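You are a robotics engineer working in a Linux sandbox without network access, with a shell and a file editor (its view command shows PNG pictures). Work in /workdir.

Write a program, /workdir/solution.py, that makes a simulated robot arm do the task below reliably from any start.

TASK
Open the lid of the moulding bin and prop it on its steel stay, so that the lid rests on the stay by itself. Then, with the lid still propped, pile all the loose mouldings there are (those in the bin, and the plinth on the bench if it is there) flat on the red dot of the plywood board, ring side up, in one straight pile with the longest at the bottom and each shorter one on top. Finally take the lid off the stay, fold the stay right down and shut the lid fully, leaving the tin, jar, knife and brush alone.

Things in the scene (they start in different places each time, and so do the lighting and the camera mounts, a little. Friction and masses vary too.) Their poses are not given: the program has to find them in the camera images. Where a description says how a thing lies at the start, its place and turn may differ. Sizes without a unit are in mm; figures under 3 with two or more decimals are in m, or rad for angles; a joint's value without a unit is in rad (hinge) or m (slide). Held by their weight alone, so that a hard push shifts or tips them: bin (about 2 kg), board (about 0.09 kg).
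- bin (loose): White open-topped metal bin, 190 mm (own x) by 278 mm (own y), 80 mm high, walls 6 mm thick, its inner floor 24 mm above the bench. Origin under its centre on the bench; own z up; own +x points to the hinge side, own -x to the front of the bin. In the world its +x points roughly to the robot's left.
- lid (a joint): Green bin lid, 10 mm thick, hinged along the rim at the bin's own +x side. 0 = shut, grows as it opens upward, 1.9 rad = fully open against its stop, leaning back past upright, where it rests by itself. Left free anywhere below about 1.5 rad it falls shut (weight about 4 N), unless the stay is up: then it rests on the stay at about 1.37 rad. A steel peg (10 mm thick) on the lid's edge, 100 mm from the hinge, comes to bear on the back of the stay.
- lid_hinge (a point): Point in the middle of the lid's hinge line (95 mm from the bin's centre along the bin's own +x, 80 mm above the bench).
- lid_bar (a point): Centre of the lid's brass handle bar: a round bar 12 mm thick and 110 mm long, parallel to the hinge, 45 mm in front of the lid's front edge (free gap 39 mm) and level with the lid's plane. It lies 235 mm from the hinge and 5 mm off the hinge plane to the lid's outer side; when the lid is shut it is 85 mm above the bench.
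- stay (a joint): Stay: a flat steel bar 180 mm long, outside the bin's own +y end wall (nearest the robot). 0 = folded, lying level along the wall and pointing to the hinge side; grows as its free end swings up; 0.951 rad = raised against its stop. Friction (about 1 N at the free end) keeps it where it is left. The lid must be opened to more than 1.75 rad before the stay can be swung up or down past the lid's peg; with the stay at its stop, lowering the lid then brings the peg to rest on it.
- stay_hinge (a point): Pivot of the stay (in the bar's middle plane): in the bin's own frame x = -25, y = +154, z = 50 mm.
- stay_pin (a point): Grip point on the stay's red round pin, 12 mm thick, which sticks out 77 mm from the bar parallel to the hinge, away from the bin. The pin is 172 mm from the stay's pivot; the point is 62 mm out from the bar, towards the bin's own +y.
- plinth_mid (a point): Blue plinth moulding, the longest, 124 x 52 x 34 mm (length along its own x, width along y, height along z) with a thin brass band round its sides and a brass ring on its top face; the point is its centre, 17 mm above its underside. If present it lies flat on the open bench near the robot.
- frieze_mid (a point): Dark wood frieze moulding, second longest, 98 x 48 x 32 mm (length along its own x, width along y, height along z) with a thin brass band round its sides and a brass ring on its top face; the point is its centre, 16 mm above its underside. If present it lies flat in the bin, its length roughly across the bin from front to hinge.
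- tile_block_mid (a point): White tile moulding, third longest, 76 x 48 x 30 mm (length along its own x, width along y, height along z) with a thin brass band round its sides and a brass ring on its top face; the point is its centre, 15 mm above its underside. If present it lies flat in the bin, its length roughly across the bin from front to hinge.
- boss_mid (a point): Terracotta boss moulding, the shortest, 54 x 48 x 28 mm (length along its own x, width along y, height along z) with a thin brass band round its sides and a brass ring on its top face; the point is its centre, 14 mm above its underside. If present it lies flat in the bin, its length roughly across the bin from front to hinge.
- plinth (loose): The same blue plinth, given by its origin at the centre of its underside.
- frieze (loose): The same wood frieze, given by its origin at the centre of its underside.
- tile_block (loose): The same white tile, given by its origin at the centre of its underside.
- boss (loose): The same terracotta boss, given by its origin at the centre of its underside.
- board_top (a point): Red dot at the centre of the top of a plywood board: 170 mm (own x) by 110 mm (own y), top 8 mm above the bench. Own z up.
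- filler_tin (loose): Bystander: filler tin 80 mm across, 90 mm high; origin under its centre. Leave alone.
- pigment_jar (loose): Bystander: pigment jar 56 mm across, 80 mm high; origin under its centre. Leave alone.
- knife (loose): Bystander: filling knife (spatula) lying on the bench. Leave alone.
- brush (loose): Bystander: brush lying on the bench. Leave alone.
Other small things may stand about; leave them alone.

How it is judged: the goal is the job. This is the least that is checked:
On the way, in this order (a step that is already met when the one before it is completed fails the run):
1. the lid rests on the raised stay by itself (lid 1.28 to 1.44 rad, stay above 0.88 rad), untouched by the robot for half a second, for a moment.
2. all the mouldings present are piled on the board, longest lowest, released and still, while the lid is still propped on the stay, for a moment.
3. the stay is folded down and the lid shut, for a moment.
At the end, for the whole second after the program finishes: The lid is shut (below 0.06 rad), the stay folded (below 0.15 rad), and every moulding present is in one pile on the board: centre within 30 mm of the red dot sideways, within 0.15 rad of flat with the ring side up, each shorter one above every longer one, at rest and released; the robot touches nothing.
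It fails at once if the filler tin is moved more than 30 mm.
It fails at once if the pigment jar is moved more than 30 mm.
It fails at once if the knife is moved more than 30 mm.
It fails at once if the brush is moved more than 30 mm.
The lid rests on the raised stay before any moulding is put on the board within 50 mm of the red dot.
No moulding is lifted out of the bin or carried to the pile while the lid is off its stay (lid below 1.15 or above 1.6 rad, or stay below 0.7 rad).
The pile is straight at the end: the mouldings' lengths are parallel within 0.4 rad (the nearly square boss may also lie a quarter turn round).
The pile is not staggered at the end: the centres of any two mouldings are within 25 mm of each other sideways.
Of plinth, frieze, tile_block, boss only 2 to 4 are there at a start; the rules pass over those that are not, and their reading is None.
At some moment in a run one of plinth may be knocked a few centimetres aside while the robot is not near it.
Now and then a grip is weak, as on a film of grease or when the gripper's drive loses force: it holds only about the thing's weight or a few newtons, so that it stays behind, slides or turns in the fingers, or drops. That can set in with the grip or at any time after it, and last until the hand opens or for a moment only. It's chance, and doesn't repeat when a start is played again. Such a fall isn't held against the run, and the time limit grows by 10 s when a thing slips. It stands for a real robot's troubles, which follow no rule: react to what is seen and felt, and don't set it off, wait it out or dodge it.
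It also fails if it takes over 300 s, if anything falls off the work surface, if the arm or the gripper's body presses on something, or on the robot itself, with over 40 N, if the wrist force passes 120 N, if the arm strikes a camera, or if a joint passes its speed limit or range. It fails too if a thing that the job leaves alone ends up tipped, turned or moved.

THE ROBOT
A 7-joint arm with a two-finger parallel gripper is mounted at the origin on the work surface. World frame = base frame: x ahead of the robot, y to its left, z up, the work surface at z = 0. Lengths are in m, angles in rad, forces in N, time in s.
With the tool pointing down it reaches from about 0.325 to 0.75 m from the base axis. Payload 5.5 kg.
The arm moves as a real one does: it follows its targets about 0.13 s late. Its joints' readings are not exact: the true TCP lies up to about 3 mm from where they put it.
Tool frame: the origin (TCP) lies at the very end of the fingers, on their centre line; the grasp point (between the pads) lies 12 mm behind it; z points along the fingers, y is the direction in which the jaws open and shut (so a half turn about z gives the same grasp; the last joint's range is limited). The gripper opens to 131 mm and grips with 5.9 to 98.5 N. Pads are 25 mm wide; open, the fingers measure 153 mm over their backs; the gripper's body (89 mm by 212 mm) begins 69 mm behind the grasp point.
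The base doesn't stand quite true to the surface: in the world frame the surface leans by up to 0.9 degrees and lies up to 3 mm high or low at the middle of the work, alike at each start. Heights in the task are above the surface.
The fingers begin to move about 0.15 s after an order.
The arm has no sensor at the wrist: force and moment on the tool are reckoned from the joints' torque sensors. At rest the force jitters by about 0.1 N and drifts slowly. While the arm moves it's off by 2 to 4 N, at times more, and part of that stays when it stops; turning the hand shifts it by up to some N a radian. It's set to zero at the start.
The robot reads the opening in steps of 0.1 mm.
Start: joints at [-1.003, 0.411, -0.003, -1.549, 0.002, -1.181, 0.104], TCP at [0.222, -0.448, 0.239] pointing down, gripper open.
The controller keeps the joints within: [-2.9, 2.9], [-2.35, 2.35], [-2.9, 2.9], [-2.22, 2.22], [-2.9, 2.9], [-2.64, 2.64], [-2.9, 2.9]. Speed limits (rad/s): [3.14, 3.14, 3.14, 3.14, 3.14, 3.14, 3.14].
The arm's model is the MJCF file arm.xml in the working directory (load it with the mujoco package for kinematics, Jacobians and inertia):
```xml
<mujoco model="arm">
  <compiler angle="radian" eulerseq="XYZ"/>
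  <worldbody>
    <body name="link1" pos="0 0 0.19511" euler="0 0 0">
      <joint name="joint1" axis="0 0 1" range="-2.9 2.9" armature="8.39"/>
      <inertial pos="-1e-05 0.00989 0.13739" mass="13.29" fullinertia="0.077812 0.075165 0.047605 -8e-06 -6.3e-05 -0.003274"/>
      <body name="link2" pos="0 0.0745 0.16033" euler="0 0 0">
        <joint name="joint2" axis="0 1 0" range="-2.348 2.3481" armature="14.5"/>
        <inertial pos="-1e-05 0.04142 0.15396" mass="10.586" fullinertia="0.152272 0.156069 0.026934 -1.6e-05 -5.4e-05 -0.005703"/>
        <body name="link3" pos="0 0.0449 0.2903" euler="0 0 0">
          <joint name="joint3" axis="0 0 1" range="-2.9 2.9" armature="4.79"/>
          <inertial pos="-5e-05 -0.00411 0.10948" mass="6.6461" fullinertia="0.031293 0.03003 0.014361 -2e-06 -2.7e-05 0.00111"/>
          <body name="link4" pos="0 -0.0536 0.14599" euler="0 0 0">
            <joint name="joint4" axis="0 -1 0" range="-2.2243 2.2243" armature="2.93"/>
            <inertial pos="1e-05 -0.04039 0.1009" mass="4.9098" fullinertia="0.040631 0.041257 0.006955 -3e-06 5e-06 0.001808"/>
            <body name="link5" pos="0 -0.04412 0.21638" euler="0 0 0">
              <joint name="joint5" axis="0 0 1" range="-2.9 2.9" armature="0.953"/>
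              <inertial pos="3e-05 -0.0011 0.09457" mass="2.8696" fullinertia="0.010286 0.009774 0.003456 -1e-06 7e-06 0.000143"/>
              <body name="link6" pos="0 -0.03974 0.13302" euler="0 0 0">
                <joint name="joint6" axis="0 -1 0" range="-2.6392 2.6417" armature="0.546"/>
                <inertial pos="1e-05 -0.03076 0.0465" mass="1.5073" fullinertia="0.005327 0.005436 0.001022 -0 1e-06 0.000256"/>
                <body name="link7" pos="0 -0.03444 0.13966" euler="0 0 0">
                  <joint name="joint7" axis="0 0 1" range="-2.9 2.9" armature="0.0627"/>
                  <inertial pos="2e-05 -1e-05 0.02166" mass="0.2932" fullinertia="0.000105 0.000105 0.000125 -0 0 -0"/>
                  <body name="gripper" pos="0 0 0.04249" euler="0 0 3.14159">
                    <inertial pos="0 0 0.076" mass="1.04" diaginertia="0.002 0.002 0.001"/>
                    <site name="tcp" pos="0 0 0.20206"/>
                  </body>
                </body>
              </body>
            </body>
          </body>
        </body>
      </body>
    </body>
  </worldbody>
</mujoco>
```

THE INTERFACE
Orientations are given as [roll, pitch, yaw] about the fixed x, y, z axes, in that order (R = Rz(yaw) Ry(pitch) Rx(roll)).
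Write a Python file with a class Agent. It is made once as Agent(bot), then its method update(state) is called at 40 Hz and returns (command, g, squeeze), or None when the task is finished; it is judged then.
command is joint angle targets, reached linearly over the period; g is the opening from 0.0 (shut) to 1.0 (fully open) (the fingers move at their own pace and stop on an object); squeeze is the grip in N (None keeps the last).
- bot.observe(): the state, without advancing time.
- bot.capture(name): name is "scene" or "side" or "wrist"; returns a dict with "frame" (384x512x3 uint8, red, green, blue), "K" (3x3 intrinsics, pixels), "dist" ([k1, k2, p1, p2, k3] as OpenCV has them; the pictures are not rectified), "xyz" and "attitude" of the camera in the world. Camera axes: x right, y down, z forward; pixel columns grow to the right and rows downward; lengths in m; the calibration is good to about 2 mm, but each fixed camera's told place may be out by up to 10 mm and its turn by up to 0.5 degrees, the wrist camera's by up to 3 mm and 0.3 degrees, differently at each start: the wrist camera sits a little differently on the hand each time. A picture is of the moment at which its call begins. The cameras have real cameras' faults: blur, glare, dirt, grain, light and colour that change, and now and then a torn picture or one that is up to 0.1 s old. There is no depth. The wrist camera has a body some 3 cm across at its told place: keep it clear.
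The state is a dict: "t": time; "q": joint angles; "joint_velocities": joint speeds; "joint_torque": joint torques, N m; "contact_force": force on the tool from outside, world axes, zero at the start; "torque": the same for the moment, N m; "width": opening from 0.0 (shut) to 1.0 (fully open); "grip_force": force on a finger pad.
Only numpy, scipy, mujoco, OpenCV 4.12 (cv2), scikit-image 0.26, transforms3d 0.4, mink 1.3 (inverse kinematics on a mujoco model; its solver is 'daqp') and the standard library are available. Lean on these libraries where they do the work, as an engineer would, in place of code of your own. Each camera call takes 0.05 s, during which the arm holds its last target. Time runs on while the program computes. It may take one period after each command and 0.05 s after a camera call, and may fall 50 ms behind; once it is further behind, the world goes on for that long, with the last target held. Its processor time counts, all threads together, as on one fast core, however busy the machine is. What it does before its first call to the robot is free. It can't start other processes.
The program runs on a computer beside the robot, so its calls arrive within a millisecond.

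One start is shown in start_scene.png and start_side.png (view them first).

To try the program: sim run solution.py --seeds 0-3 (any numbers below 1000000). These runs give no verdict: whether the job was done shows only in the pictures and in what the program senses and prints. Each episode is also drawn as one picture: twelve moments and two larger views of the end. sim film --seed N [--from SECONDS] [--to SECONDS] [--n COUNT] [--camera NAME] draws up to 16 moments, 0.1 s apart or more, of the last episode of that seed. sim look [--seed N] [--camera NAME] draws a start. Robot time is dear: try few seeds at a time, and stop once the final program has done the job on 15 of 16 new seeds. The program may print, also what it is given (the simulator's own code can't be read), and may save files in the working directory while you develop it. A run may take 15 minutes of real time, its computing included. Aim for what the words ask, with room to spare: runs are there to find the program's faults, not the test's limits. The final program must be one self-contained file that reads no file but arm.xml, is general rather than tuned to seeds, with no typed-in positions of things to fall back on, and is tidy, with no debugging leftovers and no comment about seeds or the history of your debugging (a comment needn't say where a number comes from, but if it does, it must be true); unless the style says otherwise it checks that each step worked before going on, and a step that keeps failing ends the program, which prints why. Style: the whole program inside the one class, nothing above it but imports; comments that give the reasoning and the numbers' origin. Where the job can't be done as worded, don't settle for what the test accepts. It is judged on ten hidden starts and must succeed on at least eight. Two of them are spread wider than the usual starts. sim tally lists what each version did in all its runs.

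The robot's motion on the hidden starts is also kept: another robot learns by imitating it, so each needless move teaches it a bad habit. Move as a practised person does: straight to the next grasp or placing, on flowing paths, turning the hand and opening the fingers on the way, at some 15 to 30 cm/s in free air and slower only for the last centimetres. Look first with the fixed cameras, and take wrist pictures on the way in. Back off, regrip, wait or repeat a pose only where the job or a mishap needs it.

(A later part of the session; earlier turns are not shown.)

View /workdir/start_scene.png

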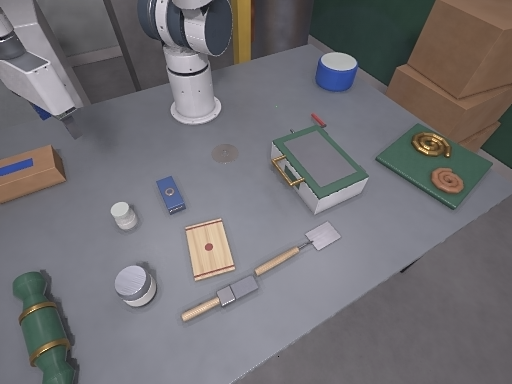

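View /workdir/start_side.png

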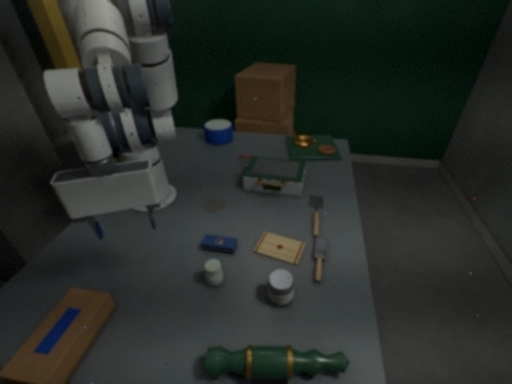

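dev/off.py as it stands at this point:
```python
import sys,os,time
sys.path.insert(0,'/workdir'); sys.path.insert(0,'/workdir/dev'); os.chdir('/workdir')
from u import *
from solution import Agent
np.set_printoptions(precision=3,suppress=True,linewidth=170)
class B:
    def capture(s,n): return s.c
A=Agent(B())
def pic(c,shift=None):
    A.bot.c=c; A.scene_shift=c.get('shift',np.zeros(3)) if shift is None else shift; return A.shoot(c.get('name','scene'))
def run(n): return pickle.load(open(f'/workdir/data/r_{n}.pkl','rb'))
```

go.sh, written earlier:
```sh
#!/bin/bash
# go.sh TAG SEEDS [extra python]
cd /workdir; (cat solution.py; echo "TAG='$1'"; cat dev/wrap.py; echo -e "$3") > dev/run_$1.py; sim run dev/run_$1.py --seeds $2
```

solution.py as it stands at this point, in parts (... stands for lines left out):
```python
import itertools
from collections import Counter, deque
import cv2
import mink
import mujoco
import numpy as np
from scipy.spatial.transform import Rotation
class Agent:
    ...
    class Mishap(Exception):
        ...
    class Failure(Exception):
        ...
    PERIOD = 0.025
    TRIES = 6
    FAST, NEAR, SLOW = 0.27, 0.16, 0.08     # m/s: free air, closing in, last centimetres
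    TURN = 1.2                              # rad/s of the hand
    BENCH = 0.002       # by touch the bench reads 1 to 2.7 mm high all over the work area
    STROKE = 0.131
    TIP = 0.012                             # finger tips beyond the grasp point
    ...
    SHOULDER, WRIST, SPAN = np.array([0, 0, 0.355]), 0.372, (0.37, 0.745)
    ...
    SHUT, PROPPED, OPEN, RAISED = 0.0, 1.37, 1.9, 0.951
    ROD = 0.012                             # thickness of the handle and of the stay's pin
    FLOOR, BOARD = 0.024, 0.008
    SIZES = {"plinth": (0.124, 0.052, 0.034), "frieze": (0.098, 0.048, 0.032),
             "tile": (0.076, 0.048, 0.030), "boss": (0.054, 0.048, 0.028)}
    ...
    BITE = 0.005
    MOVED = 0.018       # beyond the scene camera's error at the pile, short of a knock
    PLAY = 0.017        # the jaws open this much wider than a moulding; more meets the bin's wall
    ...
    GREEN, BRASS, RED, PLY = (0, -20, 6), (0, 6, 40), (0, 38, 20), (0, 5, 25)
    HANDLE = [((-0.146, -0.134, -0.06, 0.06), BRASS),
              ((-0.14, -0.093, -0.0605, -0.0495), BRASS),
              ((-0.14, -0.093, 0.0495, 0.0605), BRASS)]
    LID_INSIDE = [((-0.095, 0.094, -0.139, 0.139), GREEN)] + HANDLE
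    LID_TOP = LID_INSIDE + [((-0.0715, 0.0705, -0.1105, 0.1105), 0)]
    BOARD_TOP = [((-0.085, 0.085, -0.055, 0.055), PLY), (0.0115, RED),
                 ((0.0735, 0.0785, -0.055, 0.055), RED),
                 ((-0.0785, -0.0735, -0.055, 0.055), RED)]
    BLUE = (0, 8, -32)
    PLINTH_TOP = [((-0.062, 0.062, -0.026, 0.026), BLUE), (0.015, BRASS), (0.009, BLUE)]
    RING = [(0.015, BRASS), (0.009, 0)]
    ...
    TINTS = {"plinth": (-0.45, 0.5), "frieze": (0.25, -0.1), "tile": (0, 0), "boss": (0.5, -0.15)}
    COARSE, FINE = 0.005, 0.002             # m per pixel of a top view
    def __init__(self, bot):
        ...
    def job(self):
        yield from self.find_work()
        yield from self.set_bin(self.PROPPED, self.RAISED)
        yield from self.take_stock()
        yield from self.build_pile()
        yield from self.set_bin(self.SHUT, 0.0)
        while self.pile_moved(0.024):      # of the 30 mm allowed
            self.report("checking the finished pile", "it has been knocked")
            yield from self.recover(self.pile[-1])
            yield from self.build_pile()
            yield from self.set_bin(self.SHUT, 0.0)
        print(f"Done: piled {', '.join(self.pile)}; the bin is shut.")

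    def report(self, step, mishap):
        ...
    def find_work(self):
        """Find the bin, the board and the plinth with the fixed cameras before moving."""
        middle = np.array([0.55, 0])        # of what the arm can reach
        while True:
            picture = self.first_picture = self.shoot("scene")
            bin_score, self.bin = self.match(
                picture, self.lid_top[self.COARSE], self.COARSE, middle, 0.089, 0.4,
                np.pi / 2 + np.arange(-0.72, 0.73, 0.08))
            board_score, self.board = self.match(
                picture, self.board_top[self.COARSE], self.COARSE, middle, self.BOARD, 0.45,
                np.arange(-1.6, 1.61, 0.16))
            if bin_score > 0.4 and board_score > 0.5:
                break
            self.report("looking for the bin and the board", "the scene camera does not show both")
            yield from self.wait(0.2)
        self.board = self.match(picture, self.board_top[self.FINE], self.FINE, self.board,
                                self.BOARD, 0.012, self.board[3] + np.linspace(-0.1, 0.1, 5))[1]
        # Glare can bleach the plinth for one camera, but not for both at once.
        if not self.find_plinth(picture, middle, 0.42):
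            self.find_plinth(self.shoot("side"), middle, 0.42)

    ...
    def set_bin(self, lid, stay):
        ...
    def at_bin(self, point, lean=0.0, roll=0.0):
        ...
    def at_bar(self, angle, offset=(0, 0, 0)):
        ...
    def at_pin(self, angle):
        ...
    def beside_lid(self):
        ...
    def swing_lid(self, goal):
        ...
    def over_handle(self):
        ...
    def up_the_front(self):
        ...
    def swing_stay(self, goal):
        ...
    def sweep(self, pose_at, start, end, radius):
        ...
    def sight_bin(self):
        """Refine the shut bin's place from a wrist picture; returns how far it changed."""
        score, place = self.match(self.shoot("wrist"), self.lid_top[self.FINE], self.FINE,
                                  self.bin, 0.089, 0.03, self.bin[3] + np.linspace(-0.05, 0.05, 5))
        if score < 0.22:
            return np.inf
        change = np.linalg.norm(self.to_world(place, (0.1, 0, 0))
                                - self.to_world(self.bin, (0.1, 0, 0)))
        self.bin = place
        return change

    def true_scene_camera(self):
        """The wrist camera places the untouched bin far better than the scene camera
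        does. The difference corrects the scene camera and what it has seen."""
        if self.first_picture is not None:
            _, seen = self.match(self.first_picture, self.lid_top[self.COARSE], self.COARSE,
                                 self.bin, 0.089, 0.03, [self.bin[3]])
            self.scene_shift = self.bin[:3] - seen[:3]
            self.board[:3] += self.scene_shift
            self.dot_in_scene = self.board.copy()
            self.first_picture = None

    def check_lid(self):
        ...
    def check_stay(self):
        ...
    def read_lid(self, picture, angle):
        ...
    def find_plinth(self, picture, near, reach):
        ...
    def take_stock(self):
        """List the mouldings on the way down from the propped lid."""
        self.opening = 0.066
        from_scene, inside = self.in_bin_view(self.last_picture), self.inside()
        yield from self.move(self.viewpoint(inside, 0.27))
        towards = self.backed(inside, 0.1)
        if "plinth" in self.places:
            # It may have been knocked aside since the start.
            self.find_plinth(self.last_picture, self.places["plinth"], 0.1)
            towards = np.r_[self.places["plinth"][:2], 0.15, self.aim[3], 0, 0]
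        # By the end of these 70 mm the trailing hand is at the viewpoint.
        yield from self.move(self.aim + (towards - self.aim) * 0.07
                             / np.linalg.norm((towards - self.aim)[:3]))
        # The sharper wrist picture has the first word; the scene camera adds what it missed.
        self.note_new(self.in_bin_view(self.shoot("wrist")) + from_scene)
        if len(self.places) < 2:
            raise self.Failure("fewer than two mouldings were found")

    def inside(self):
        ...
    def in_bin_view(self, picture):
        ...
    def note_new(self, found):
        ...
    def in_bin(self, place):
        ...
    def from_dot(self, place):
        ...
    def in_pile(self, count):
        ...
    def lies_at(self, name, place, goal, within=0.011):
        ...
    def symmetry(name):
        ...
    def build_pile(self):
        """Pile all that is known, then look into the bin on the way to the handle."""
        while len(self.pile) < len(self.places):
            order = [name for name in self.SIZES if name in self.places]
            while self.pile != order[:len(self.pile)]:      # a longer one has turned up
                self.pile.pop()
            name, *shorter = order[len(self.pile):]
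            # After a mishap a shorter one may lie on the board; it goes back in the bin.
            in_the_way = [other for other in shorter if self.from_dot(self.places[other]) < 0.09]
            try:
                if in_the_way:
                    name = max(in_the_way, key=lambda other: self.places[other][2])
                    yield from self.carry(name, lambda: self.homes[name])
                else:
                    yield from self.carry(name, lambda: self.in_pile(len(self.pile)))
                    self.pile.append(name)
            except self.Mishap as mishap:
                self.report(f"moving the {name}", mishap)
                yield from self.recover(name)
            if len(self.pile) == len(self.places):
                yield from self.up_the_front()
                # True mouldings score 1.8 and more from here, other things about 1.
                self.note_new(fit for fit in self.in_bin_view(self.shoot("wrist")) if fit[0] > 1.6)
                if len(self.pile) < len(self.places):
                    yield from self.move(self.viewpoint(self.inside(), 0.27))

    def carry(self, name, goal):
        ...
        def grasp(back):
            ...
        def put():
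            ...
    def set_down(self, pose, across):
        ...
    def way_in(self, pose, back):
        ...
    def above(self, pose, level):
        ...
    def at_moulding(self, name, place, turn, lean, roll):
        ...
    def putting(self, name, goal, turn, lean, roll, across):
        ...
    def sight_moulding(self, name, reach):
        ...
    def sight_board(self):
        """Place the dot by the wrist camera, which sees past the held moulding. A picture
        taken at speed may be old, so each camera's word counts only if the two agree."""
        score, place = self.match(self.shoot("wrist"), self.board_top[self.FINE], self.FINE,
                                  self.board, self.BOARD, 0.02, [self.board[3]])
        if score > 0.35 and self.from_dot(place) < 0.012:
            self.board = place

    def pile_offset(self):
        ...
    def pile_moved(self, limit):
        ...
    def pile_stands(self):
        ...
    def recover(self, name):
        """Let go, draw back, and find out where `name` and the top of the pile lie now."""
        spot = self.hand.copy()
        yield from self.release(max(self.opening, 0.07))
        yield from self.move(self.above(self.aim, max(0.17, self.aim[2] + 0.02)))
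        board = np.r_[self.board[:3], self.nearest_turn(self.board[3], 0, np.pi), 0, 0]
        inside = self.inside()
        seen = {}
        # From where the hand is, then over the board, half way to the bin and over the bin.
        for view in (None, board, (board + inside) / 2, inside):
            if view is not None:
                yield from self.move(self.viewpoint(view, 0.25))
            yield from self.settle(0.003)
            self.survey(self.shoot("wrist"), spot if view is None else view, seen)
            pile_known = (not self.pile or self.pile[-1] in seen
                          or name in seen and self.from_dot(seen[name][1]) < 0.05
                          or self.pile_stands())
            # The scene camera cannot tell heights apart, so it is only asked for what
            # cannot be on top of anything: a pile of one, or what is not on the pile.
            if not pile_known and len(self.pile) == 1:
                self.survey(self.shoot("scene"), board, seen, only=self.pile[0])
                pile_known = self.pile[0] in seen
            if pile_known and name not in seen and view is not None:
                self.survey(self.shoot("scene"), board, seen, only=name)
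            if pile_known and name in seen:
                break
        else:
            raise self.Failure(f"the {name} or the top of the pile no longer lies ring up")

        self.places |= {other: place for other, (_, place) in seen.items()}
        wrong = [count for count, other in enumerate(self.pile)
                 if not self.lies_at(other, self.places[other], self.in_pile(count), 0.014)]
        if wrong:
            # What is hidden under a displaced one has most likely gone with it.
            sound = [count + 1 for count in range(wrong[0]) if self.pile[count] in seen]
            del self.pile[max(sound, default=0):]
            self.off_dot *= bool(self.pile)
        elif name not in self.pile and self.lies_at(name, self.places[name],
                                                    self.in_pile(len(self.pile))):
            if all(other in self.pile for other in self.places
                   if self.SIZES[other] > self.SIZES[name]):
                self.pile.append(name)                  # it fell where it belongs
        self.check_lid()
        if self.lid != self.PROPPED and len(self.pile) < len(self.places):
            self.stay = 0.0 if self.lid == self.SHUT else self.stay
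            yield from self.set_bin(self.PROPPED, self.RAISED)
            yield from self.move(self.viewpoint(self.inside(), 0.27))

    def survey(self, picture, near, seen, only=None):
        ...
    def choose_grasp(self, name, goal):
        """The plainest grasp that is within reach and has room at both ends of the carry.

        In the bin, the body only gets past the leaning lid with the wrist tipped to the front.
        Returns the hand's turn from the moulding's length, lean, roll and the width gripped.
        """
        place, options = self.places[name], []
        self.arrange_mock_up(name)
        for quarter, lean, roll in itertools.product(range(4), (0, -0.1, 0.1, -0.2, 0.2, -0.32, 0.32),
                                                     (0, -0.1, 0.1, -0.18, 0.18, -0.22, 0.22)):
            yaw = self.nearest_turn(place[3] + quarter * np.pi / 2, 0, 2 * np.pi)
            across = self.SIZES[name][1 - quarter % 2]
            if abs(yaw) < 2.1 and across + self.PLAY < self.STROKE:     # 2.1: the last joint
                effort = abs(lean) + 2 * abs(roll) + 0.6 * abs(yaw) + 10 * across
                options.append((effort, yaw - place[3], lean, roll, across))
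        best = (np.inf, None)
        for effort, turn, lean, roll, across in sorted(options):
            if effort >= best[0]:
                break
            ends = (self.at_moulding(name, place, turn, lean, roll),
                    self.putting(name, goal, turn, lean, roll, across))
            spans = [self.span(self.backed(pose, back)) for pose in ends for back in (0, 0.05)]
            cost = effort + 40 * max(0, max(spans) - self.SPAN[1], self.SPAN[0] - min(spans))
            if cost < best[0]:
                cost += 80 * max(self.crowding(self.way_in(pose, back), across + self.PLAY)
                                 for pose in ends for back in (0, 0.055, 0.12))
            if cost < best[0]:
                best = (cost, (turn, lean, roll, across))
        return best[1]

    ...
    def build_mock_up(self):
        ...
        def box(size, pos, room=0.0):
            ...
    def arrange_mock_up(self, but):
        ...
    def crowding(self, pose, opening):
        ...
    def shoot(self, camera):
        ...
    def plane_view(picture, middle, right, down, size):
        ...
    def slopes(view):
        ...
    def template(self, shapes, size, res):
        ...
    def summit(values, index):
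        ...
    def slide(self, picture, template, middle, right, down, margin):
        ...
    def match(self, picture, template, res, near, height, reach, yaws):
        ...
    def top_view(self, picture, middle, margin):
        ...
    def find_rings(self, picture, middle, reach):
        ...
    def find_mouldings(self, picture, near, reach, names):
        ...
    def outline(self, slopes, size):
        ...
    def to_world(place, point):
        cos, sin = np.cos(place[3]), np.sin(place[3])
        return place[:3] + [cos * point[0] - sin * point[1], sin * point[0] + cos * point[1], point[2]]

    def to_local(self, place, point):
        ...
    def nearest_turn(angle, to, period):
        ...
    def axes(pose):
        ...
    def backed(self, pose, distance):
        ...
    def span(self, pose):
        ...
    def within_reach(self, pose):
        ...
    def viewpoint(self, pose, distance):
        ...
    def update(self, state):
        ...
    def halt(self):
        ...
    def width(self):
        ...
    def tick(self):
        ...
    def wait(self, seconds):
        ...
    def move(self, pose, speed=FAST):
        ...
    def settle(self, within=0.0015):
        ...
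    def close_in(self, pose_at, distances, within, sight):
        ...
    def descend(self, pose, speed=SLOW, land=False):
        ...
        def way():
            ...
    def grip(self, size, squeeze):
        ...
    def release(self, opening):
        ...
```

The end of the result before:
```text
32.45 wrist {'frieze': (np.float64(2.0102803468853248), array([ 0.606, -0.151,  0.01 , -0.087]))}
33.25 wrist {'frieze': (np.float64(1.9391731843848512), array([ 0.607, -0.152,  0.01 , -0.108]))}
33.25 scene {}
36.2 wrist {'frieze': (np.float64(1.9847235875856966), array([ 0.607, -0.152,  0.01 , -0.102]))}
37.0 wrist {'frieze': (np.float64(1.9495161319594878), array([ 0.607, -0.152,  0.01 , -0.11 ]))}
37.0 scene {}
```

```bash
cd /workdir && cat > dev/x3.py <<'E'
class Agent(Agent):
    """dev only: build the pile off the dot and then 'discover' it there; let go of bar or pin in mid-swing"""
    fake=None; nsweep=0; until=0; frac=None
    def in_pile(s,count):
        if s.fake is None: s.fake=np.array(FAKE)
        return super().in_pile(count)+s.fake
    def pile_moved(s,limit):
        if s.fake is not None and s.fake.any():
            if (WHEN=='two' and len(s.pile)==2) or (WHEN=='end' and s.lid==0):
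                s.fake=np.zeros(4); s.places|={n:s.in_pile(c) for c,n in enumerate(s.pile)}; print('KNOCK',s.state['t'])
            else: return False
        return super().pile_moved(limit)
    def sweep(s,pose_at,start,end,radius):
        s.nsweep+=1; t0=s.state['t']; f=SLIPS.get(s.nsweep)
        if f: s.frac=t0+f*abs(end-start)*radius/.2; print('SLIP planned',s.nsweep,round(s.frac,1))
        yield from super().sweep(pose_at,start,end,radius)
    def update(s,st):
        r=super().update(st)
        if r and s.frac and s.frac<st['t']<s.frac+.5 and s.held: return r[0],.017/.131,r[2]
        return r
E
(dev/go.sh g 23 "FAKE=[.028,.02,0,.2];WHEN='two';SLIPS={1:.45,3:.6}\n$(cat dev/x3.py)" > /tmp/g.txt 2>&1; dev/go.sh h 16 "FAKE=[-.02,.028,0,-.15];WHEN='end';SLIPS={3:.3,6:.5,8:.6}\n$(cat dev/x3.py)" > /tmp/h.txt 2>&1); cat /tmp/g.txt /tmp/h.txt
```

```text
seed 23: ran (79.04 s, 0.59 s of it while the program computed)
  peaks (forces smoothed over 0.04 s; joint_speed as a share of its limit): {'wrist_N': 15.51, 'joint_speed': 0.45}
  printed:
    SLIP planned 1 5.8
    SLIP planned 3 14.6
    KNOCK 31.075
    31.1 s, moving the boss: the pile has been knocked
    43.9 s, moving the plinth: it slipped out of the fingers
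    Done: piled plinth, frieze, boss; the bin is shut.
    log g 23 b3; b1; 7.8 lid 0.09 0.40 0.83; 15.8 lid 0.07 0.76 0.31; 
       16.4 plinth [-259.  127.    0.] [0.   0.   0.   0.05]; s3; s1; board [ 2. -4.]; w 51.9 Fz 9; s1; off [ 1. -1.  0. -9.]; 
       22.0 frieze [-30. -71.  24.] [0.   0.   0.18 0.05]; s1; w 49.5 Fz 0; s1; off [ 1.  1.  0. 10.]; 
       28.3 boss [-28.   7.  24.] [0.   0.   0.22 0.05]; s7; po [ 30.  18. 201.]; po [ 30.  18. 201.]; off [0. 0. 0. 0.]; off [ 28.  22.   0. 209.]; 34.5 lid 0.09 0.79 0.34; 
       34.5 frieze [-431.   -6.   42.] [0.   0.   0.18 0.05]; s0; s1; w 49.5 Fz -0; s1; off [ 0. -1.  0. 11.]; 
       40.0 plinth [-447.   26.    8.] [0.   0.   0.   0.05]; s41; s1; off [-41.  18.   0. 277.]; 44.8 lid 0.07 0.79 0.34; 
       44.8 plinth [-422.   62.    8.] [0.   0.   0.   0.05]; s3; s0; board [0. 0.]; w 51.9 Fz -2; s1; off [-0. -0.  0.  1.]; 
       50.1 frieze [-31. -70.  24.] [0.   0.   0.18 0.05]; s0; po [ 2. -4.  6.]; po [ 2. -4.  6.]; w 49.5 Fz -1; s1; off [0. 0. 0. 0.]; 
       56.6 boss [-27.  13.  24.] [0.   0.   0.18 0.05]; s1; po [ 2. -3. -8.]; po [ 2. -3. -7.]; w 49.6 Fz -1; s1; off [ 1.  1.  0. 30.]; 67.8 lid 0.15 0.41 0.82; 77.6 lid 0.60 0.14 0.19; po [ 1. -3. -4.]
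seed 23 drawn, picture: /workdir/pics/film_60_23.png
1 run
seed 16: ran (98.09 s, 0.72 s of it while the program computed)
  peaks (forces smoothed over 0.04 s; joint_speed as a share of its limit): {'wrist_N': 19.18, 'joint_speed': 0.39}
  printed:
    SLIP planned 3 14.4
    SLIP planned 6 41.4
    KNOCK 43.925
    43.9 s, checking the finished pile: it has been knocked
    SLIP planned 8 56.5
    Done: piled tile, boss; the bin is shut.
    log h 16 b8; b1; 7.8 lid 0.13 0.42 0.89; 15.7 lid 0.12 0.79 0.27; 
       16.4 tile [-29.   0.  24.] [0.   0.   0.18 0.05]; s1; board [ 0. -9.]; w 49.5 Fz -2; s1; off [ 1. -0.  0.  9.]; 
       22.1 boss [-30. -79.  24.] [0.   0.   0.18 0.05]; s1; w 49.5 Fz -1; s3; off [ 2.  2.  0. 15.]; 34.0 lid 0.12 0.41 0.87; 43.9 lid 0.67 0.10 0.19; po [ -17.   27. -118.]; po [ -17.   27. -117.]; off [0. 0. 0. 0.]; off [ -18.   30.    0. -151.]; 46.7 lid 0.89 0.09 0.18; b2; b0; 53.4 lid 0.12 0.42 0.88; 61.3 lid 0.12 0.70 0.25; 
       61.7 boss [-489.  -71.   38.] [0.   0.   0.22 0.05]; s1; s2; w 50.1 Fz -1; s1; off [ 0.  1.  0. -1.]; 
       68.7 tile [-517.  -92.    8.] [0.   0.   0.   0.05]; s35; s1; board [0. 1.]; w 48.0 Fz -0; s0; off [  0.   0.   0. -10.]; 
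       74.5 boss [-18. -78.  24.] [ 0.   -0.1   0.22  0.05]; s1; po [  0.  -1. -14.]; w 49.9 Fz -0; s3; off [ 1.  2.  0. 26.]; 86.7 lid 0.12 0.41 0.90; 96.6 lid 0.65 0.04 0.20; po [ 2.  0. 11.]
seed 16 drawn, picture: /workdir/pics/film_61_16.png
1 run
```

```bash
cd /workdir && sed -i 's|s.frac+.5 and s.held: return r\[0\],.017/.131,r\[2\]|s.frac+.7 and s.held: return r[0],.04/.131,r[2]|' dev/x3.py && dev/go.sh i 19 "FAKE=[0,0,0,0];WHEN='';SLIPS={1:.15,3:.3,5:.2,8:.5,10:.6}\n$(cat dev/x3.py)"
```

View /workdir/pics/film_60_23.png

```text
seed 19: ran (52.79 s, 0.52 s of it while the program computed)
  peaks (forces smoothed over 0.04 s; joint_speed as a share of its limit): {'wrist_N': 14.91, 'joint_speed': 0.24}
  printed:
    SLIP planned 1 5.1
    7.1 s, opening the lid: it slipped out of the fingers
    SLIP planned 3 15.7
    17.4 s, raising the stay: the stay stands at 0.10 rad
    SLIP planned 5 23.3
    SLIP planned 8 49.3
    Done: piled tile, boss; the bin is shut.
    log i 19 b11; b1; 7.1 lid 0.95 0.09 0.26; b0; b3; 12.8 lid 0.13 0.46 0.86; 17.4 lid 0.13 0.45 0.92; 24.8 lid 0.12 0.83 0.33; 
       25.5 tile [-30.   3.  24.] [0.   0.   0.22 0.05]; s0; board [-2. -0.]; w 49.9 Fz -4; s1; off [0. 0. 0. 4.]; 
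       30.9 boss [-31.  78.  24.] [0.   0.   0.18 0.05]; s1; po [-1. -0.  9.]; w 49.6 Fz -2; s3; off [  1.   2.   0. -17.]; 41.9 lid 0.13 0.46 0.87; 51.3 lid 0.85 0.10 0.22; po [ 1.  2. 36.]
seed 19 drawn, picture: /workdir/pics/film_62_19.png
1 run
```

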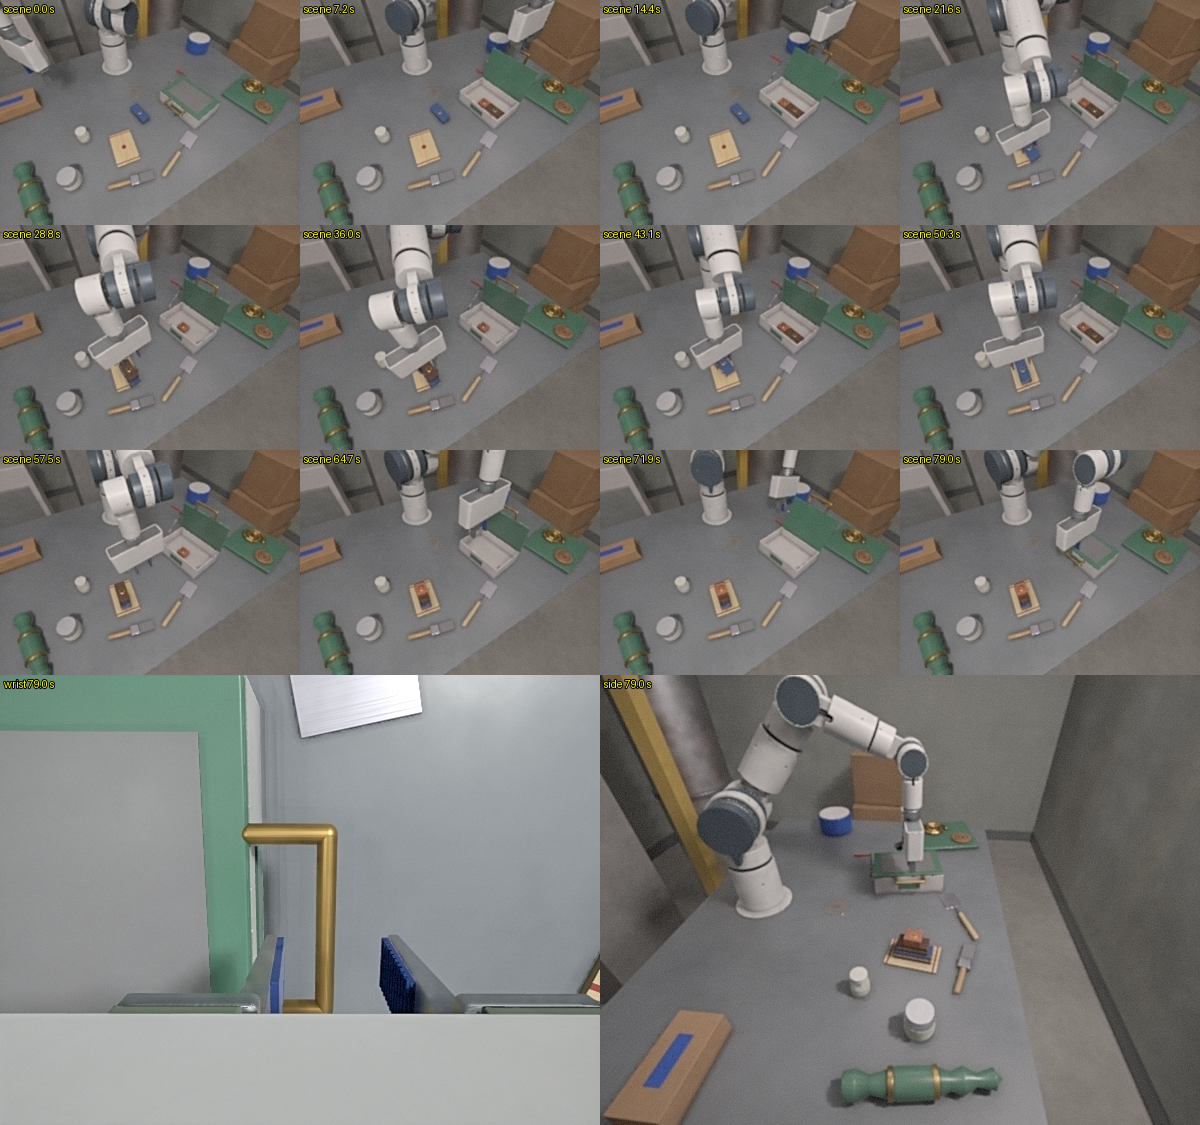

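```bash
cd /workdir && ls dev; cat > dev/rng.py <<'E'
from off import *
R=[]
for i in range(24):
    c=dict(load(i)['scene'][0],name='scene'); p=pic(c); m=np.array([.55,0])
    s,b=A.match(p,A.lid_top[A.COARSE],A.COARSE,m,.089,.4,np.pi/2+np.arange(-.72,.73,.08))
    s2,d=A.match(p,A.board_top[A.COARSE],A.COARSE,m,A.BOARD,.45,np.arange(-1.6,1.61,.16))
    A.places={}; ok=A.find_plinth(p,m,.42); pl=A.places.get('plinth',np.full(4,np.nan))
    R.append(np.r_[b[[0,1,3]],d[[0,1,3]],pl[[0,1,3]],s,s2])
R=np.array(R); print(np.nanmin(R,0)); print(np.nanmax(R,0)); print(R)
E
python dev/rng.py
```

```text
base.py
c.py
c2.py
cl.py
df.py
df2.py
df3.py
df4.py
e1.py
e2.py
go.sh
grab.py
index.py
k.py
off.py
pv.py
run_a.py
run_b.py
run_c.py
run_d.py
run_f.py
run_g.py
run_h.py
run_i.py
run_x.py
sp.py
t1.py
t10.py
t2.py
t3.py
t4.py
t5.py
t6.py
t7.py
t8.py
t9.py
tr.py
u.py
v_margin.py
vis.py
wk.py
wrap.py
x1.py
x2.py
x3.py
[ 0.549  0.055  1.315  0.511 -0.366 -0.532  0.389 -0.296 -0.541  0.614  0.806]
[ 0.675  0.285  1.755  0.708 -0.054  0.439  0.55  -0.035  0.324  0.965  1.001]
[[ 0.588  0.088  1.605  0.653 -0.136  0.377    nan    nan    nan  0.709  0.945]
 [ 0.584  0.144  1.649  0.555 -0.087 -0.09   0.55  -0.215 -0.323  0.892  0.846]
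 [ 0.631  0.112  1.438  0.558 -0.259 -0.532    nan    nan    nan  0.889  0.968]
 [ 0.634  0.174  1.593  0.632 -0.312 -0.095  0.489 -0.198  0.046  0.965  0.969]
 [ 0.555  0.239  1.537  0.566 -0.252 -0.29   0.429 -0.099 -0.06   0.881  0.959]
 [ 0.623  0.111  1.502  0.636 -0.181 -0.152    nan    nan    nan  0.833  0.979]
 [ 0.606  0.25   1.733  0.676 -0.253 -0.176  0.543 -0.134  0.312  0.949  0.967]
 [ 0.561  0.285  1.715  0.574 -0.301 -0.437  0.439 -0.227 -0.276  0.839  0.917]
 [ 0.594  0.134  1.621  0.628 -0.104  0.348  0.514 -0.219 -0.541  0.93   0.989]
 [ 0.606  0.165  1.648  0.651 -0.116  0.183  0.5   -0.214 -0.381  0.648  0.978]
 [ 0.604  0.264  1.666  0.511 -0.331 -0.478  0.434 -0.043  0.317  0.903  0.959]
 [ 0.549  0.18   1.584  0.642 -0.054  0.02   0.41  -0.082 -0.017  0.882  0.982]
 [ 0.64   0.208  1.516  0.626 -0.232 -0.037  0.532 -0.085  0.15   0.916  0.979]
 [ 0.581  0.275  1.693  0.596 -0.139  0.164  0.436 -0.117 -0.063  0.871  0.984]
 [ 0.675  0.09   1.651  0.672 -0.147  0.339  0.493 -0.2   -0.286  0.935  0.99 ]
 [ 0.565  0.205  1.561  0.518 -0.176  0.277  0.43  -0.035  0.255  0.931  0.959]
 [ 0.575  0.159  1.487  0.62  -0.366 -0.392    nan    nan    nan  0.913  0.897]
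 [ 0.604  0.114  1.355  0.687 -0.213  0.18   0.493 -0.296 -0.001  0.614  0.982]
 [ 0.582  0.225  1.604  0.708 -0.157  0.132  0.514 -0.178  0.186  0.919  0.904]
 [ 0.637  0.173  1.463  0.605 -0.249 -0.231    nan    nan    nan  0.939  0.945]
 [ 0.643  0.055  1.315  0.597 -0.221  0.291  0.389 -0.182 -0.379  0.885  0.968]
 [ 0.584  0.282  1.629  0.651 -0.113  0.439  0.416 -0.141  0.324  0.774  0.806]
 [ 0.612  0.168  1.61   0.604 -0.194 -0.027    nan    nan    nan  0.898  1.001]
 [ 0.564  0.21   1.755  0.619 -0.23  -0.149  0.487 -0.069  0.121  0.916  0.995]]
```

```bash
cd /workdir && cat dev/k.py | head -60; cat dev/v_margin.py | head -60
```

```text
from u import *
import mujoco,mink,time
m=mujoco.MjModel.from_xml_path('../arm.xml'); d=mujoco.MjData(m)
D=load(0); d.qpos[:]=D['st']['q']; mujoco.mj_forward(m,d)
p=d.site_xpos[0]; R=d.site_xmat[0].reshape(3,3); c=D['wrist'][0]
np.set_printoptions(precision=4,suppress=True)
print(p,R); print('cam in tool',R.T@(c['xyz']-p)); print(R.T@camR(c))
for y in [-.0655,.0655]:
  for x in [-.0125,.0125]: print(proj(c,p+R@[x,y,0]))
ims=[]
for s in range(12):
    c=load(s)['wrist'][0]; im=cv2.resize(c['frame'][170:300],None,fx=2,fy=2)
    im=np.clip(im*(110/im.mean()),0,255).astype('u1')
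    for y in [-.0655,.0655]:
      for x in [-.0125,0,.0125]: u=proj(c,p+R@[x,y,0]); cv2.circle(im,(int(u[0]*2),int((u[1]-170)*2)),2,(255,0,0),-1)
    ims.append(im)
save('z',mont(ims,2))
import itertools
from collections import Counter, deque

import cv2
import mink
import mujoco
import numpy as np
from scipy.spatial.transform import Rotation


class Agent:
    """Props the bin's lid, piles the mouldings on the board and shuts the bin.

    The job is one generator, `job`, that `update` advances once a period.
    A hand pose is [x, y, z, yaw, lean, roll] of the grasp point. With the angles at
    zero the hand points down, the camera faces away from the robot and the jaws shut
    along world y. Lean tips the wrist towards the camera's side, about the jaws' own
    axis; roll tips it to the right. A thing's place is [x, y, z, yaw] of its underside.
    """

    class Mishap(Exception):
        """A step went wrong in a way that another try may mend."""

    class Failure(Exception):
        """The job cannot go on."""

    PERIOD = 0.025
    TRIES = 6
    FAST, NEAR, SLOW = 0.27, 0.16, 0.08     # m/s: free air, closing in, last centimetres
    TURN = 1.2                              # rad/s of the hand
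    BENCH = 0.002       # by touch the bench reads 1 to 2.7 mm high all over the work area
    STROKE = 0.131
    TIP = 0.012                             # finger tips beyond the grasp point
    # From arm.xml: the shoulder, and the grasp point's distance from the wrist joint.
    # Upper arm and forearm span 0.357 m (folded) to 0.785 m (straight); keep off both.
    SHOULDER, WRIST, SPAN = np.array([0, 0, 0.355]), 0.372, (0.37, 0.745)

    # Angles and sizes from the task.
    SHUT, PROPPED, OPEN, RAISED = 0.0, 1.37, 1.9, 0.951
    ROD = 0.012                             # thickness of the handle and of the stay's pin
    FLOOR, BOARD = 0.024, 0.008
    SIZES = {"plinth": (0.124, 0.052, 0.034), "frieze": (0.098, 0.048, 0.032),
             "tile": (0.076, 0.048, 0.030), "boss": (0.054, 0.048, 0.028)}
    # Gripping 5 mm under the top gives the pads 17 mm of the side, lets the moulding hang
    # below them, and keeps the gripper's body above the 90 mm tin even at the plinth.
    BITE = 0.005
    MOVED = 0.018       # beyond the scene camera's error at the pile, short of a knock
    PLAY = 0.018        # the jaws open this much wider than a moulding; more meets the bin's wall

    # Top views as (rectangle or disc radius, Lab colour), painted in order. Colours and
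    # the sizes that the task does not give are read off the cameras' pictures.
    GREEN, BRASS, RED, PLY = (0, -20, 6), (0, 6, 40), (0, 38, 20), (0, 5, 25)
    HANDLE = [((-0.146, -0.134, -0.06, 0.06), BRASS),
              ((-0.14, -0.093, -0.0605, -0.0495), BRASS),
              ((-0.14, -0.093, 0.0495, 0.0605), BRASS)]
    LID_INSIDE = [((-0.095, 0.094, -0.139, 0.139), GREEN)] + HANDLE
    LID_TOP = LID_INSIDE + [((-0.0715, 0.0705, -0.1105, 0.1105), 0)]
    BOARD_TOP = [((-0.085, 0.085, -0.055, 0.055), PLY), (0.0115, RED),
                 ((0.0735, 0.0785, -0.055, 0.055), RED),
                 ((-0.0785, -0.0735, -0.055, 0.055), RED)]
```

```bash
cd /workdir && cat > dev/dry.py <<'E'
from off import *
import mujoco
from multiprocessing import Pool
class D(Agent):
    def shoot(s,c): return None
    def find_work(s):
        s.bin,s.board=s.B.copy(),s.Bo.copy(); s.places['plinth']=s.P.copy(); yield
    def sight_bin(s): return 0
    def true_scene_camera(s): pass
    def check_lid(s): pass
    def check_stay(s): pass
    def find_plinth(s,*a): return True
    def in_bin_view(s,p):
        return [] if len(s.places)>1 else [(2,n,np.r_[s.to_world(s.bin,(-.03,y,.024)),s.bin[3]-np.pi/2]) for n,y in zip(['frieze','tile','boss'],s.Y)]
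    def sight_moulding(s,*a): return 0
    def sight_board(s): pass
    def pile_offset(s): return np.zeros(4)
    def grip(s,size,sq):
        s.w=size+.0015*(size>.03); s.held=size; s.opening=0; yield from s.wait(.3)
    def release(s,o):
        s.held=None; s.opening=s.w=o; yield from s.wait(.2)
    def choose_grasp(s,n,g):
        r=super().choose_grasp(n,g); ends=(s.at_moulding(n,s.places[n],*r[:3]),s.putting(n,g,*r))
        s.crowd=max(s.crowd,max(s.crowding(s.way_in(p,b),r[3]+s.PLAY) for p in ends for b in (0,.055,.12))); return r
def one(i):
    r=np.random.default_rng(i); a=D(None); a.w=.131; a.crowd=0
    a.B=np.array([r.uniform(.51,.72),r.uniform(-.01,.35),.002,r.uniform(1.15,1.95)])
    while 1:
        a.Bo=np.array([r.uniform(.45,.76),r.uniform(-.43,0),.002,r.uniform(-.8,.8)])
        a.P=np.array([r.uniform(.34,.58),r.uniform(-.35,0),.002,r.uniform(-.8,.8)])
        if np.linalg.norm((a.Bo-a.B)[:2])>.28 and np.linalg.norm((a.P-a.Bo)[:2])>.15 and np.linalg.norm((a.P-a.B)[:2])>.26 and np.hypot(*a.Bo[:2])<.8: break
    a.Y=r.permutation([-.077,0,.077])
    q=np.array([-1.003,0.411,-0.003,-1.549,0.002,-1.181,0.104]); Q=[q]*5; t=0; worst=(0,); wa=0; vmax=0
    while 1:
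        out=a.update(dict(t=t,q=Q[-5],width=a.w/.131,contact_force=np.zeros(3)))
        if out is None: break
        vmax=max(vmax,np.abs(out[0]-Q[-1]).max()*40); Q.append(out[0]); t+=.025
        pose=a.blend@np.array(a.trail); T=a.told.get_transform_frame_to_world('tcp','site'); R=T.rotation().as_matrix()
        e=np.linalg.norm(T.translation()-.012*R[:,2]-pose[:3]); an=np.linalg.norm(Rot.from_matrix(R.T@a.axes(pose)).as_rotvec())
        if e>worst[0]: worst=(e,t,a.held)
        if an>wa: wa=an; wt=(round(t,1),a.held)
    return '%d bin %s board %s t %.0f err %.1f at %.1f %s ang %.2f %s v %.1f crowd %.0f'%(i,a.B[[0,1,3]],a.Bo[[0,1,3]],t,worst[0]*1e3,worst[1],worst[2],wa,wt,vmax,a.crowd*1e3)
if __name__=='__main__':
    import io,contextlib
    for l in Pool(4).map(one,range(48)): print(l)
E
python dev/dry.py | grep -v Done
```

```text
0 bin [0.644 0.087 1.183] board [ 0.726 -0.332  0.197] t 53 err 0.2 at 26.4 0.048 ang 0.00 (26.4, 0.048) v 1.7 crowd 10
1 bin [0.617 0.332 1.265] board [ 0.591 -0.372 -0.155] t 61 err 0.7 at 9.0 None ang 0.01 (9.0, None) v 2.0 crowd 0
2 bin [0.565 0.097 1.801] board [ 0.478 -0.172  0.366] t 49 err 0.1 at 41.8 0.012 ang 0.00 (41.8, 0.012) v 1.4 crowd 0
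3 bin [0.528 0.075 1.791] board [ 0.63  -0.39  -0.107] t 53 err 0.1 at 7.9 None ang 0.00 (46.0, 0.012) v 2.0 crowd 0
4 bin [0.708 0.174 1.931] board [ 0.742 -0.144 -0.587] t 50 err 0.1 at 7.8 None ang 0.00 (7.8, None) v 1.4 crowd 0
5 bin [0.679 0.281 1.562] board [ 0.76  -0.149 -0.425] t 53 err 0.1 at 20.0 0.052 ang 0.00 (20.0, 0.052) v 1.5 crowd 0
6 bin [0.623 0.114 1.445] board [ 0.488 -0.408  0.56 ] t 55 err 0.0 at 46.4 None ang 0.00 (46.4, None) v 1.1 crowd 0
7 bin [0.641 0.313 1.771] board [ 0.52  -0.301  0.598] t 58 err 0.0 at 2.9 None ang 0.00 (18.3, 0.052) v 1.0 crowd 0
8 bin [0.579 0.345 1.405] board [ 0.694 -0.056 -0.174] t 53 err 0.0 at 45.1 None ang 0.00 (45.1, None) v 1.0 crowd 0
9 bin [0.693 0.093 1.633] board [ 0.586 -0.221 -0.696] t 50 err 0.0 at 41.3 None ang 0.00 (17.6, 0.052) v 1.2 crowd 0
10 bin [0.711 0.065 1.813] board [ 0.715 -0.298  0.752] t 52 err 0.2 at 26.7 None ang 0.00 (26.7, None) v 1.7 crowd 8
11 bin [0.537 0.17  1.631] board [ 0.694 -0.142  0.02 ] t 50 err 0.0 at 45.3 None ang 0.00 (45.3, None) v 1.3 crowd 0
12 bin [0.563 0.331 1.301] board [ 0.591 -0.229  0.684] t 57 err 0.0 at 44.0 None ang 0.00 (43.9, None) v 1.1 crowd 0
13 bin [0.692 0.298 1.799] board [ 0.691 -0.009  0.061] t 49 err 0.0 at 19.3 0.052 ang 0.00 (19.3, 0.052) v 1.2 crowd 0
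14 bin [0.685 0.12  1.712] board [ 0.726 -0.193 -0.126] t 50 err 0.1 at 41.1 None ang 0.00 (7.5, None) v 1.3 crowd 0
15 bin [0.655 0.284 1.426] board [ 0.753 -0.094  0.55 ] t 52 err 0.1 at 19.6 0.052 ang 0.00 (19.6, 0.052) v 1.6 crowd 10
16 bin [0.629 0.145 1.225] board [ 0.699 -0.351  0.313] t 55 err 0.1 at 16.2 None ang 0.00 (16.1, None) v 2.0 crowd 9
17 bin [0.687 0.048 1.596] board [ 0.564 -0.338 -0.183] t 51 err 0.1 at 42.4 None ang 0.00 (42.4, None) v 1.3 crowd 0
18 bin [0.594 0.248 1.375] board [ 0.488 -0.295  0.378] t 55 err 0.1 at 15.6 None ang 0.00 (15.6, None) v 1.4 crowd 0
19 bin [0.598 0.323 1.369] board [ 0.734 -0.031 -0.102] t 52 err 0.1 at 20.1 0.052 ang 0.00 (20.1, 0.052) v 1.4 crowd 0
20 bin [0.569 0.156 1.247] board [ 0.612 -0.254 -0.685] t 52 err 0.0 at 18.9 0.052 ang 0.00 (18.9, 0.052) v 1.1 crowd 0
21 bin [0.674 0.208 1.718] board [ 0.478 -0.159  0.769] t 53 err 0.0 at 7.6 None ang 0.00 (2.7, None) v 1.0 crowd 0
22 bin [0.587 0.062 1.221] board [ 0.508 -0.401  0.019] t 52 err 0.1 at 15.1 None ang 0.00 (15.0, None) v 1.4 crowd 0
23 bin [0.656 0.221 1.253] board [ 0.485 -0.149  0.566] t 52 err 0.0 at 39.4 None ang 0.00 (39.4, None) v 1.3 crowd 0
24 bin [0.579 0.136 1.61 ] board [ 0.704 -0.124 -0.144] t 49 err 0.1 at 44.5 None ang 0.00 (44.5, None) v 1.4 crowd 0
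25 bin [ 0.544 -0.01   1.323] board [ 0.717 -0.303 -0.503] t 50 err 0.1 at 19.9 None ang 0.00 (19.9, None) v 1.4 crowd 0
26 bin [0.613 0.074 1.204] board [ 0.596 -0.308 -0.628] t 51 err 0.0 at 18.8 0.052 ang 0.00 (18.8, 0.052) v 1.3 crowd 0
27 bin [0.657 0.103 1.247] board [ 0.623 -0.428  0.791] t 55 err 0.0 at 19.1 0.052 ang 0.00 (19.1, 0.052) v 1.3 crowd 13
28 bin [0.689 0.309 1.763] board [ 0.46  -0.408 -0.273] t 62 err 0.0 at 33.2 None ang 0.00 (33.2, None) v 1.2 crowd 0
29 bin [0.521 0.172 1.565] board [ 0.532 -0.374 -0.767] t 55 err 0.0 at 11.8 None ang 0.00 (11.8, None) v 1.2 crowd 0
30 bin [0.56  0.144 1.224] board [ 0.635 -0.389  0.745] t 55 err 0.1 at 19.0 0.052 ang 0.00 (19.0, 0.052) v 1.5 crowd 13
31 bin [0.7   0.014 1.688] board [ 0.482 -0.308 -0.316] t 52 err 0.1 at 7.3 None ang 0.00 (42.6, None) v 1.5 crowd 0
32 bin [0.544 0.196 1.452] board [ 0.621 -0.253 -0.556] t 53 err 0.0 at 7.2 None ang 0.00 (7.2, None) v 1.1 crowd 0
33 bin [0.603 0.195 1.876] board [ 0.61  -0.326 -0.721] t 55 err 0.1 at 7.5 None ang 0.00 (50.9, None) v 1.6 crowd 0
34 bin [0.511 0.304 1.344] board [ 0.652 -0.222  0.462] t 55 err 0.0 at 14.9 None ang 0.00 (14.9, None) v 1.3 crowd 0
35 bin [0.581 0.155 1.898] board [ 0.558 -0.382  0.281] t 55 err 0.1 at 18.8 0.052 ang 0.00 (48.3, 0.012) v 1.6 crowd 0
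36 bin [0.548 0.133 1.865] board [ 0.537 -0.345 -0.025] t 53 err 0.1 at 46.5 0.012 ang 0.00 (46.5, 0.012) v 1.4 crowd 0
37 bin [0.658 0.228 1.205] board [ 0.484 -0.065  0.319] t 51 err 0.0 at 38.2 None ang 0.00 (38.2, None) v 1.3 crowd 0
38 bin [0.612 0.08  1.726] board [ 0.565 -0.342  0.368] t 52 err 0.1 at 7.1 None ang 0.00 (9.0, 0.012) v 1.5 crowd 0
39 bin [0.615 0.184 1.259] board [ 0.545 -0.181  0.466] t 51 err 0.1 at 38.5 None ang 0.00 (38.5, None) v 1.4 crowd 0
40 bin [0.663 0.24  1.904] board [ 0.676 -0.382 -0.626] t 58 err 0.1 at 20.1 0.052 ang 0.00 (20.1, 0.052) v 1.4 crowd 0
41 bin [0.71  0.266 1.251] board [ 0.706 -0.065 -0.24 ] t 51 err 1.4 at 9.0 None ang 0.02 (9.0, None) v 2.0 crowd 0
42 bin [0.673 0.148 1.837] board [ 0.666 -0.39   0.761] t 56 err 0.2 at 40.6 0.054 ang 0.00 (40.6, 0.054) v 1.5 crowd 25
43 bin [0.647 0.006 1.166] board [ 0.686 -0.376 -0.253] t 51 err 0.1 at 18.8 0.052 ang 0.00 (16.3, None) v 1.4 crowd 0
44 bin [0.536 0.083 1.475] board [ 0.708 -0.248 -0.048] t 51 err 0.0 at 36.0 0.048 ang 0.00 (36.0, 0.048) v 1.2 crowd 3
45 bin [0.63  0.18  1.761] board [ 0.702 -0.211  0.447] t 51 err 0.1 at 18.9 0.052 ang 0.00 (18.9, 0.052) v 1.5 crowd 4
46 bin [0.7   0.018 1.368] board [ 0.69  -0.401 -0.632] t 52 err 0.1 at 19.1 0.052 ang 0.00 (19.1, 0.052) v 1.4 crowd 3
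47 bin [0.666 0.261 1.522] board [ 0.469 -0.193 -0.62 ] t 54 err 0.0 at 15.9 None ang 0.00 (15.9, None) v 1.1 crowd 0
```

```bash
cd /workdir && python - <<'E'
s=open('solution.py').read()
def rep(a,b):
    global s
    assert s.count(a)==1,a
    s=s.replace(a,b)
rep('''        if len(self.places) < 2:
            raise self.Failure("fewer than two mouldings were found")
''','''        while len(self.places) < 2:         # the task has at least two
            self.report("counting the mouldings", "fewer than two are to be seen")
            yield from self.wait(0.3)
            picture = self.shoot("scene")
            self.find_plinth(picture, self.MIDDLE, 0.42)
            self.note_new(self.in_bin_view(self.shoot("wrist")) + self.in_bin_view(picture))
''')
rep('''        middle = np.array([0.55, 0])        # of what the arm can reach
''','')
rep('''self.COARSE, middle, 0.089, 0.4,''','''self.COARSE, self.MIDDLE, self.TOP, 0.4,''')
rep('''                picture, self.board_top[self.COARSE], self.COARSE, middle, self.BOARD, 0.45,
''','''                picture, self.board_top[self.COARSE], self.COARSE, self.MIDDLE, self.BOARD, 0.45,
''')
rep('''        if not self.find_plinth(picture, middle, 0.42):
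            self.find_plinth(self.shoot("side"), middle, 0.42)''','''        if not self.find_plinth(picture, self.MIDDLE, 0.42):
            self.find_plinth(self.shoot("side"), self.MIDDLE, 0.42)''')
rep('''np.array([0, 0, 0.355]), 0.372, (0.37, 0.745)
''','''np.array([0, 0, 0.355]), 0.372, (0.37, 0.745)
    MIDDLE = np.array([0.55, 0])            # of what the arm can reach; searches start here
''')
rep('''    FLOOR, BOARD = 0.024, 0.008
''','''    FLOOR, BOARD, TOP = 0.024, 0.008, 0.089     # bin's floor, board, just under the lid's top
''')
rep('''        score, place = self.match(self.shoot("wrist"), self.lid_top[self.FINE], self.FINE,
                                  self.bin, 0.089, 0.03, self.bin[3] + np.linspace(-0.05, 0.05, 5))''',
'''        score, place = self.match(self.shoot("wrist"), self.lid_top[self.FINE], self.FINE, self.bin,
                                  self.TOP, 0.03, self.bin[3] + np.linspace(-0.05, 0.05, 5))''')
rep("self.bin, 0.089, 0.03, [self.bin[3]])","self.bin, self.TOP, 0.03, [self.bin[3]])")
rep('''                # True mouldings score 1.8 and more from here, other things about 1.
''','''                # The bin should be empty now, so only a clear sighting counts.
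''')
rep('''A picture
        taken at speed may be old, so each camera's word counts only if the two agree."""''','''A picture
        taken at speed may be old, so it only counts within the scene camera's error."""''')
rep('''        while self.pile_moved(0.024):      # of''','''        while self.pile_moved(0.024):       # of''')
rep('''        for quarter, lean, roll in itertools.product(range(4), (0, -0.1, 0.1, -0.2, 0.2, -0.32, 0.32),
                                                     (0, -0.1, 0.1, -0.18, 0.18, -0.22, 0.22)):
''','''        leans = (0, -0.1, 0.1, -0.2, 0.2, -0.32, 0.32)
        rolls = (0, -0.1, 0.1, -0.18, 0.18, -0.22, 0.22)
        for quarter, lean, roll in itertools.product(range(4), leans, rolls):
''')
rep('''        return place[:3] + [cos * point[0] - sin * point[1], sin * point[0] + cos * point[1], point[2]]''',
'''        x, y, z = point
        return place[:3] + [cos * x - sin * y, sin * x + cos * y, z]''')
rep('''            raise self.Failure(f"the {name} or the top of the pile no longer lies ring up")''',
'''            raise self.Failure(f"the {name} or the top of the pile is nowhere to be seen ring up, "
                               "and this program cannot turn a moulding over")''')
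open('solution.py','w').write(s)
E
awk 'length>100{print FILENAME":"FNR": "length}' solution.py; python -m pyflakes solution.py; grep -n -i "seed\|debug" solution.py; wc -l solution.py; python dev/dry.py | grep -v Done | head -3
```

```bash
cd /workdir && sim run solution.py --seeds 100-103
```

```text
1011 solution.py
0 bin [0.644 0.087 1.183] board [ 0.726 -0.332  0.197] t 53 err 0.2 at 26.4 0.048 ang 0.00 (26.4, 0.048) v 1.7 crowd 10
1 bin [0.617 0.332 1.265] board [ 0.591 -0.372 -0.155] t 61 err 0.7 at 9.0 None ang 0.01 (9.0, None) v 2.0 crowd 0
2 bin [0.565 0.097 1.801] board [ 0.478 -0.172  0.366] t 49 err 0.1 at 41.8 0.012 ang 0.00 (41.8, 0.012) v 1.4 crowd 0
```

```text
seed 100: ran (62.47 s, 0.49 s of it while the program computed)
  peaks (forces smoothed over 0.04 s; joint_speed as a share of its limit): {'wrist_N': 13.94, 'joint_speed': 0.46}
  printed:
    25.3 s, moving the frieze: the pile has been knocked
    Done: piled plinth, frieze, boss; the bin is shut.
seed 101: ran (83.93 s, 0.58 s of it while the program computed)
  peaks (forces smoothed over 0.04 s; joint_speed as a share of its limit): {'wrist_N': 14.77, 'joint_speed': 0.36}
  printed:
    37.4 s, moving the boss: the pile has been knocked
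    Done: piled plinth, frieze, boss; the bin is shut.
seed 102: ran (43.61 s, 0.43 s of it while the program computed)
  peaks (forces smoothed over 0.04 s; joint_speed as a share of its limit): {'wrist_N': 18.87, 'joint_speed': 0.37}
  printed:
    Done: piled plinth, frieze; the bin is shut.
seed 103: ran (44.82 s, 0.42 s of it while the program computed)
  peaks (forces smoothed over 0.04 s; joint_speed as a share of its limit): {'wrist_N': 13.98, 'joint_speed': 0.43}
  printed:
    Done: piled plinth, tile; the bin is shut.
seed 100 drawn, picture: /workdir/pics/film_66_100.png
seed 101 drawn, picture: /workdir/pics/film_66_101.png
seed 102 drawn, picture: /workdir/pics/film_66_102.png
seed 103 drawn, picture: /workdir/pics/film_66_103.png
4 run
```

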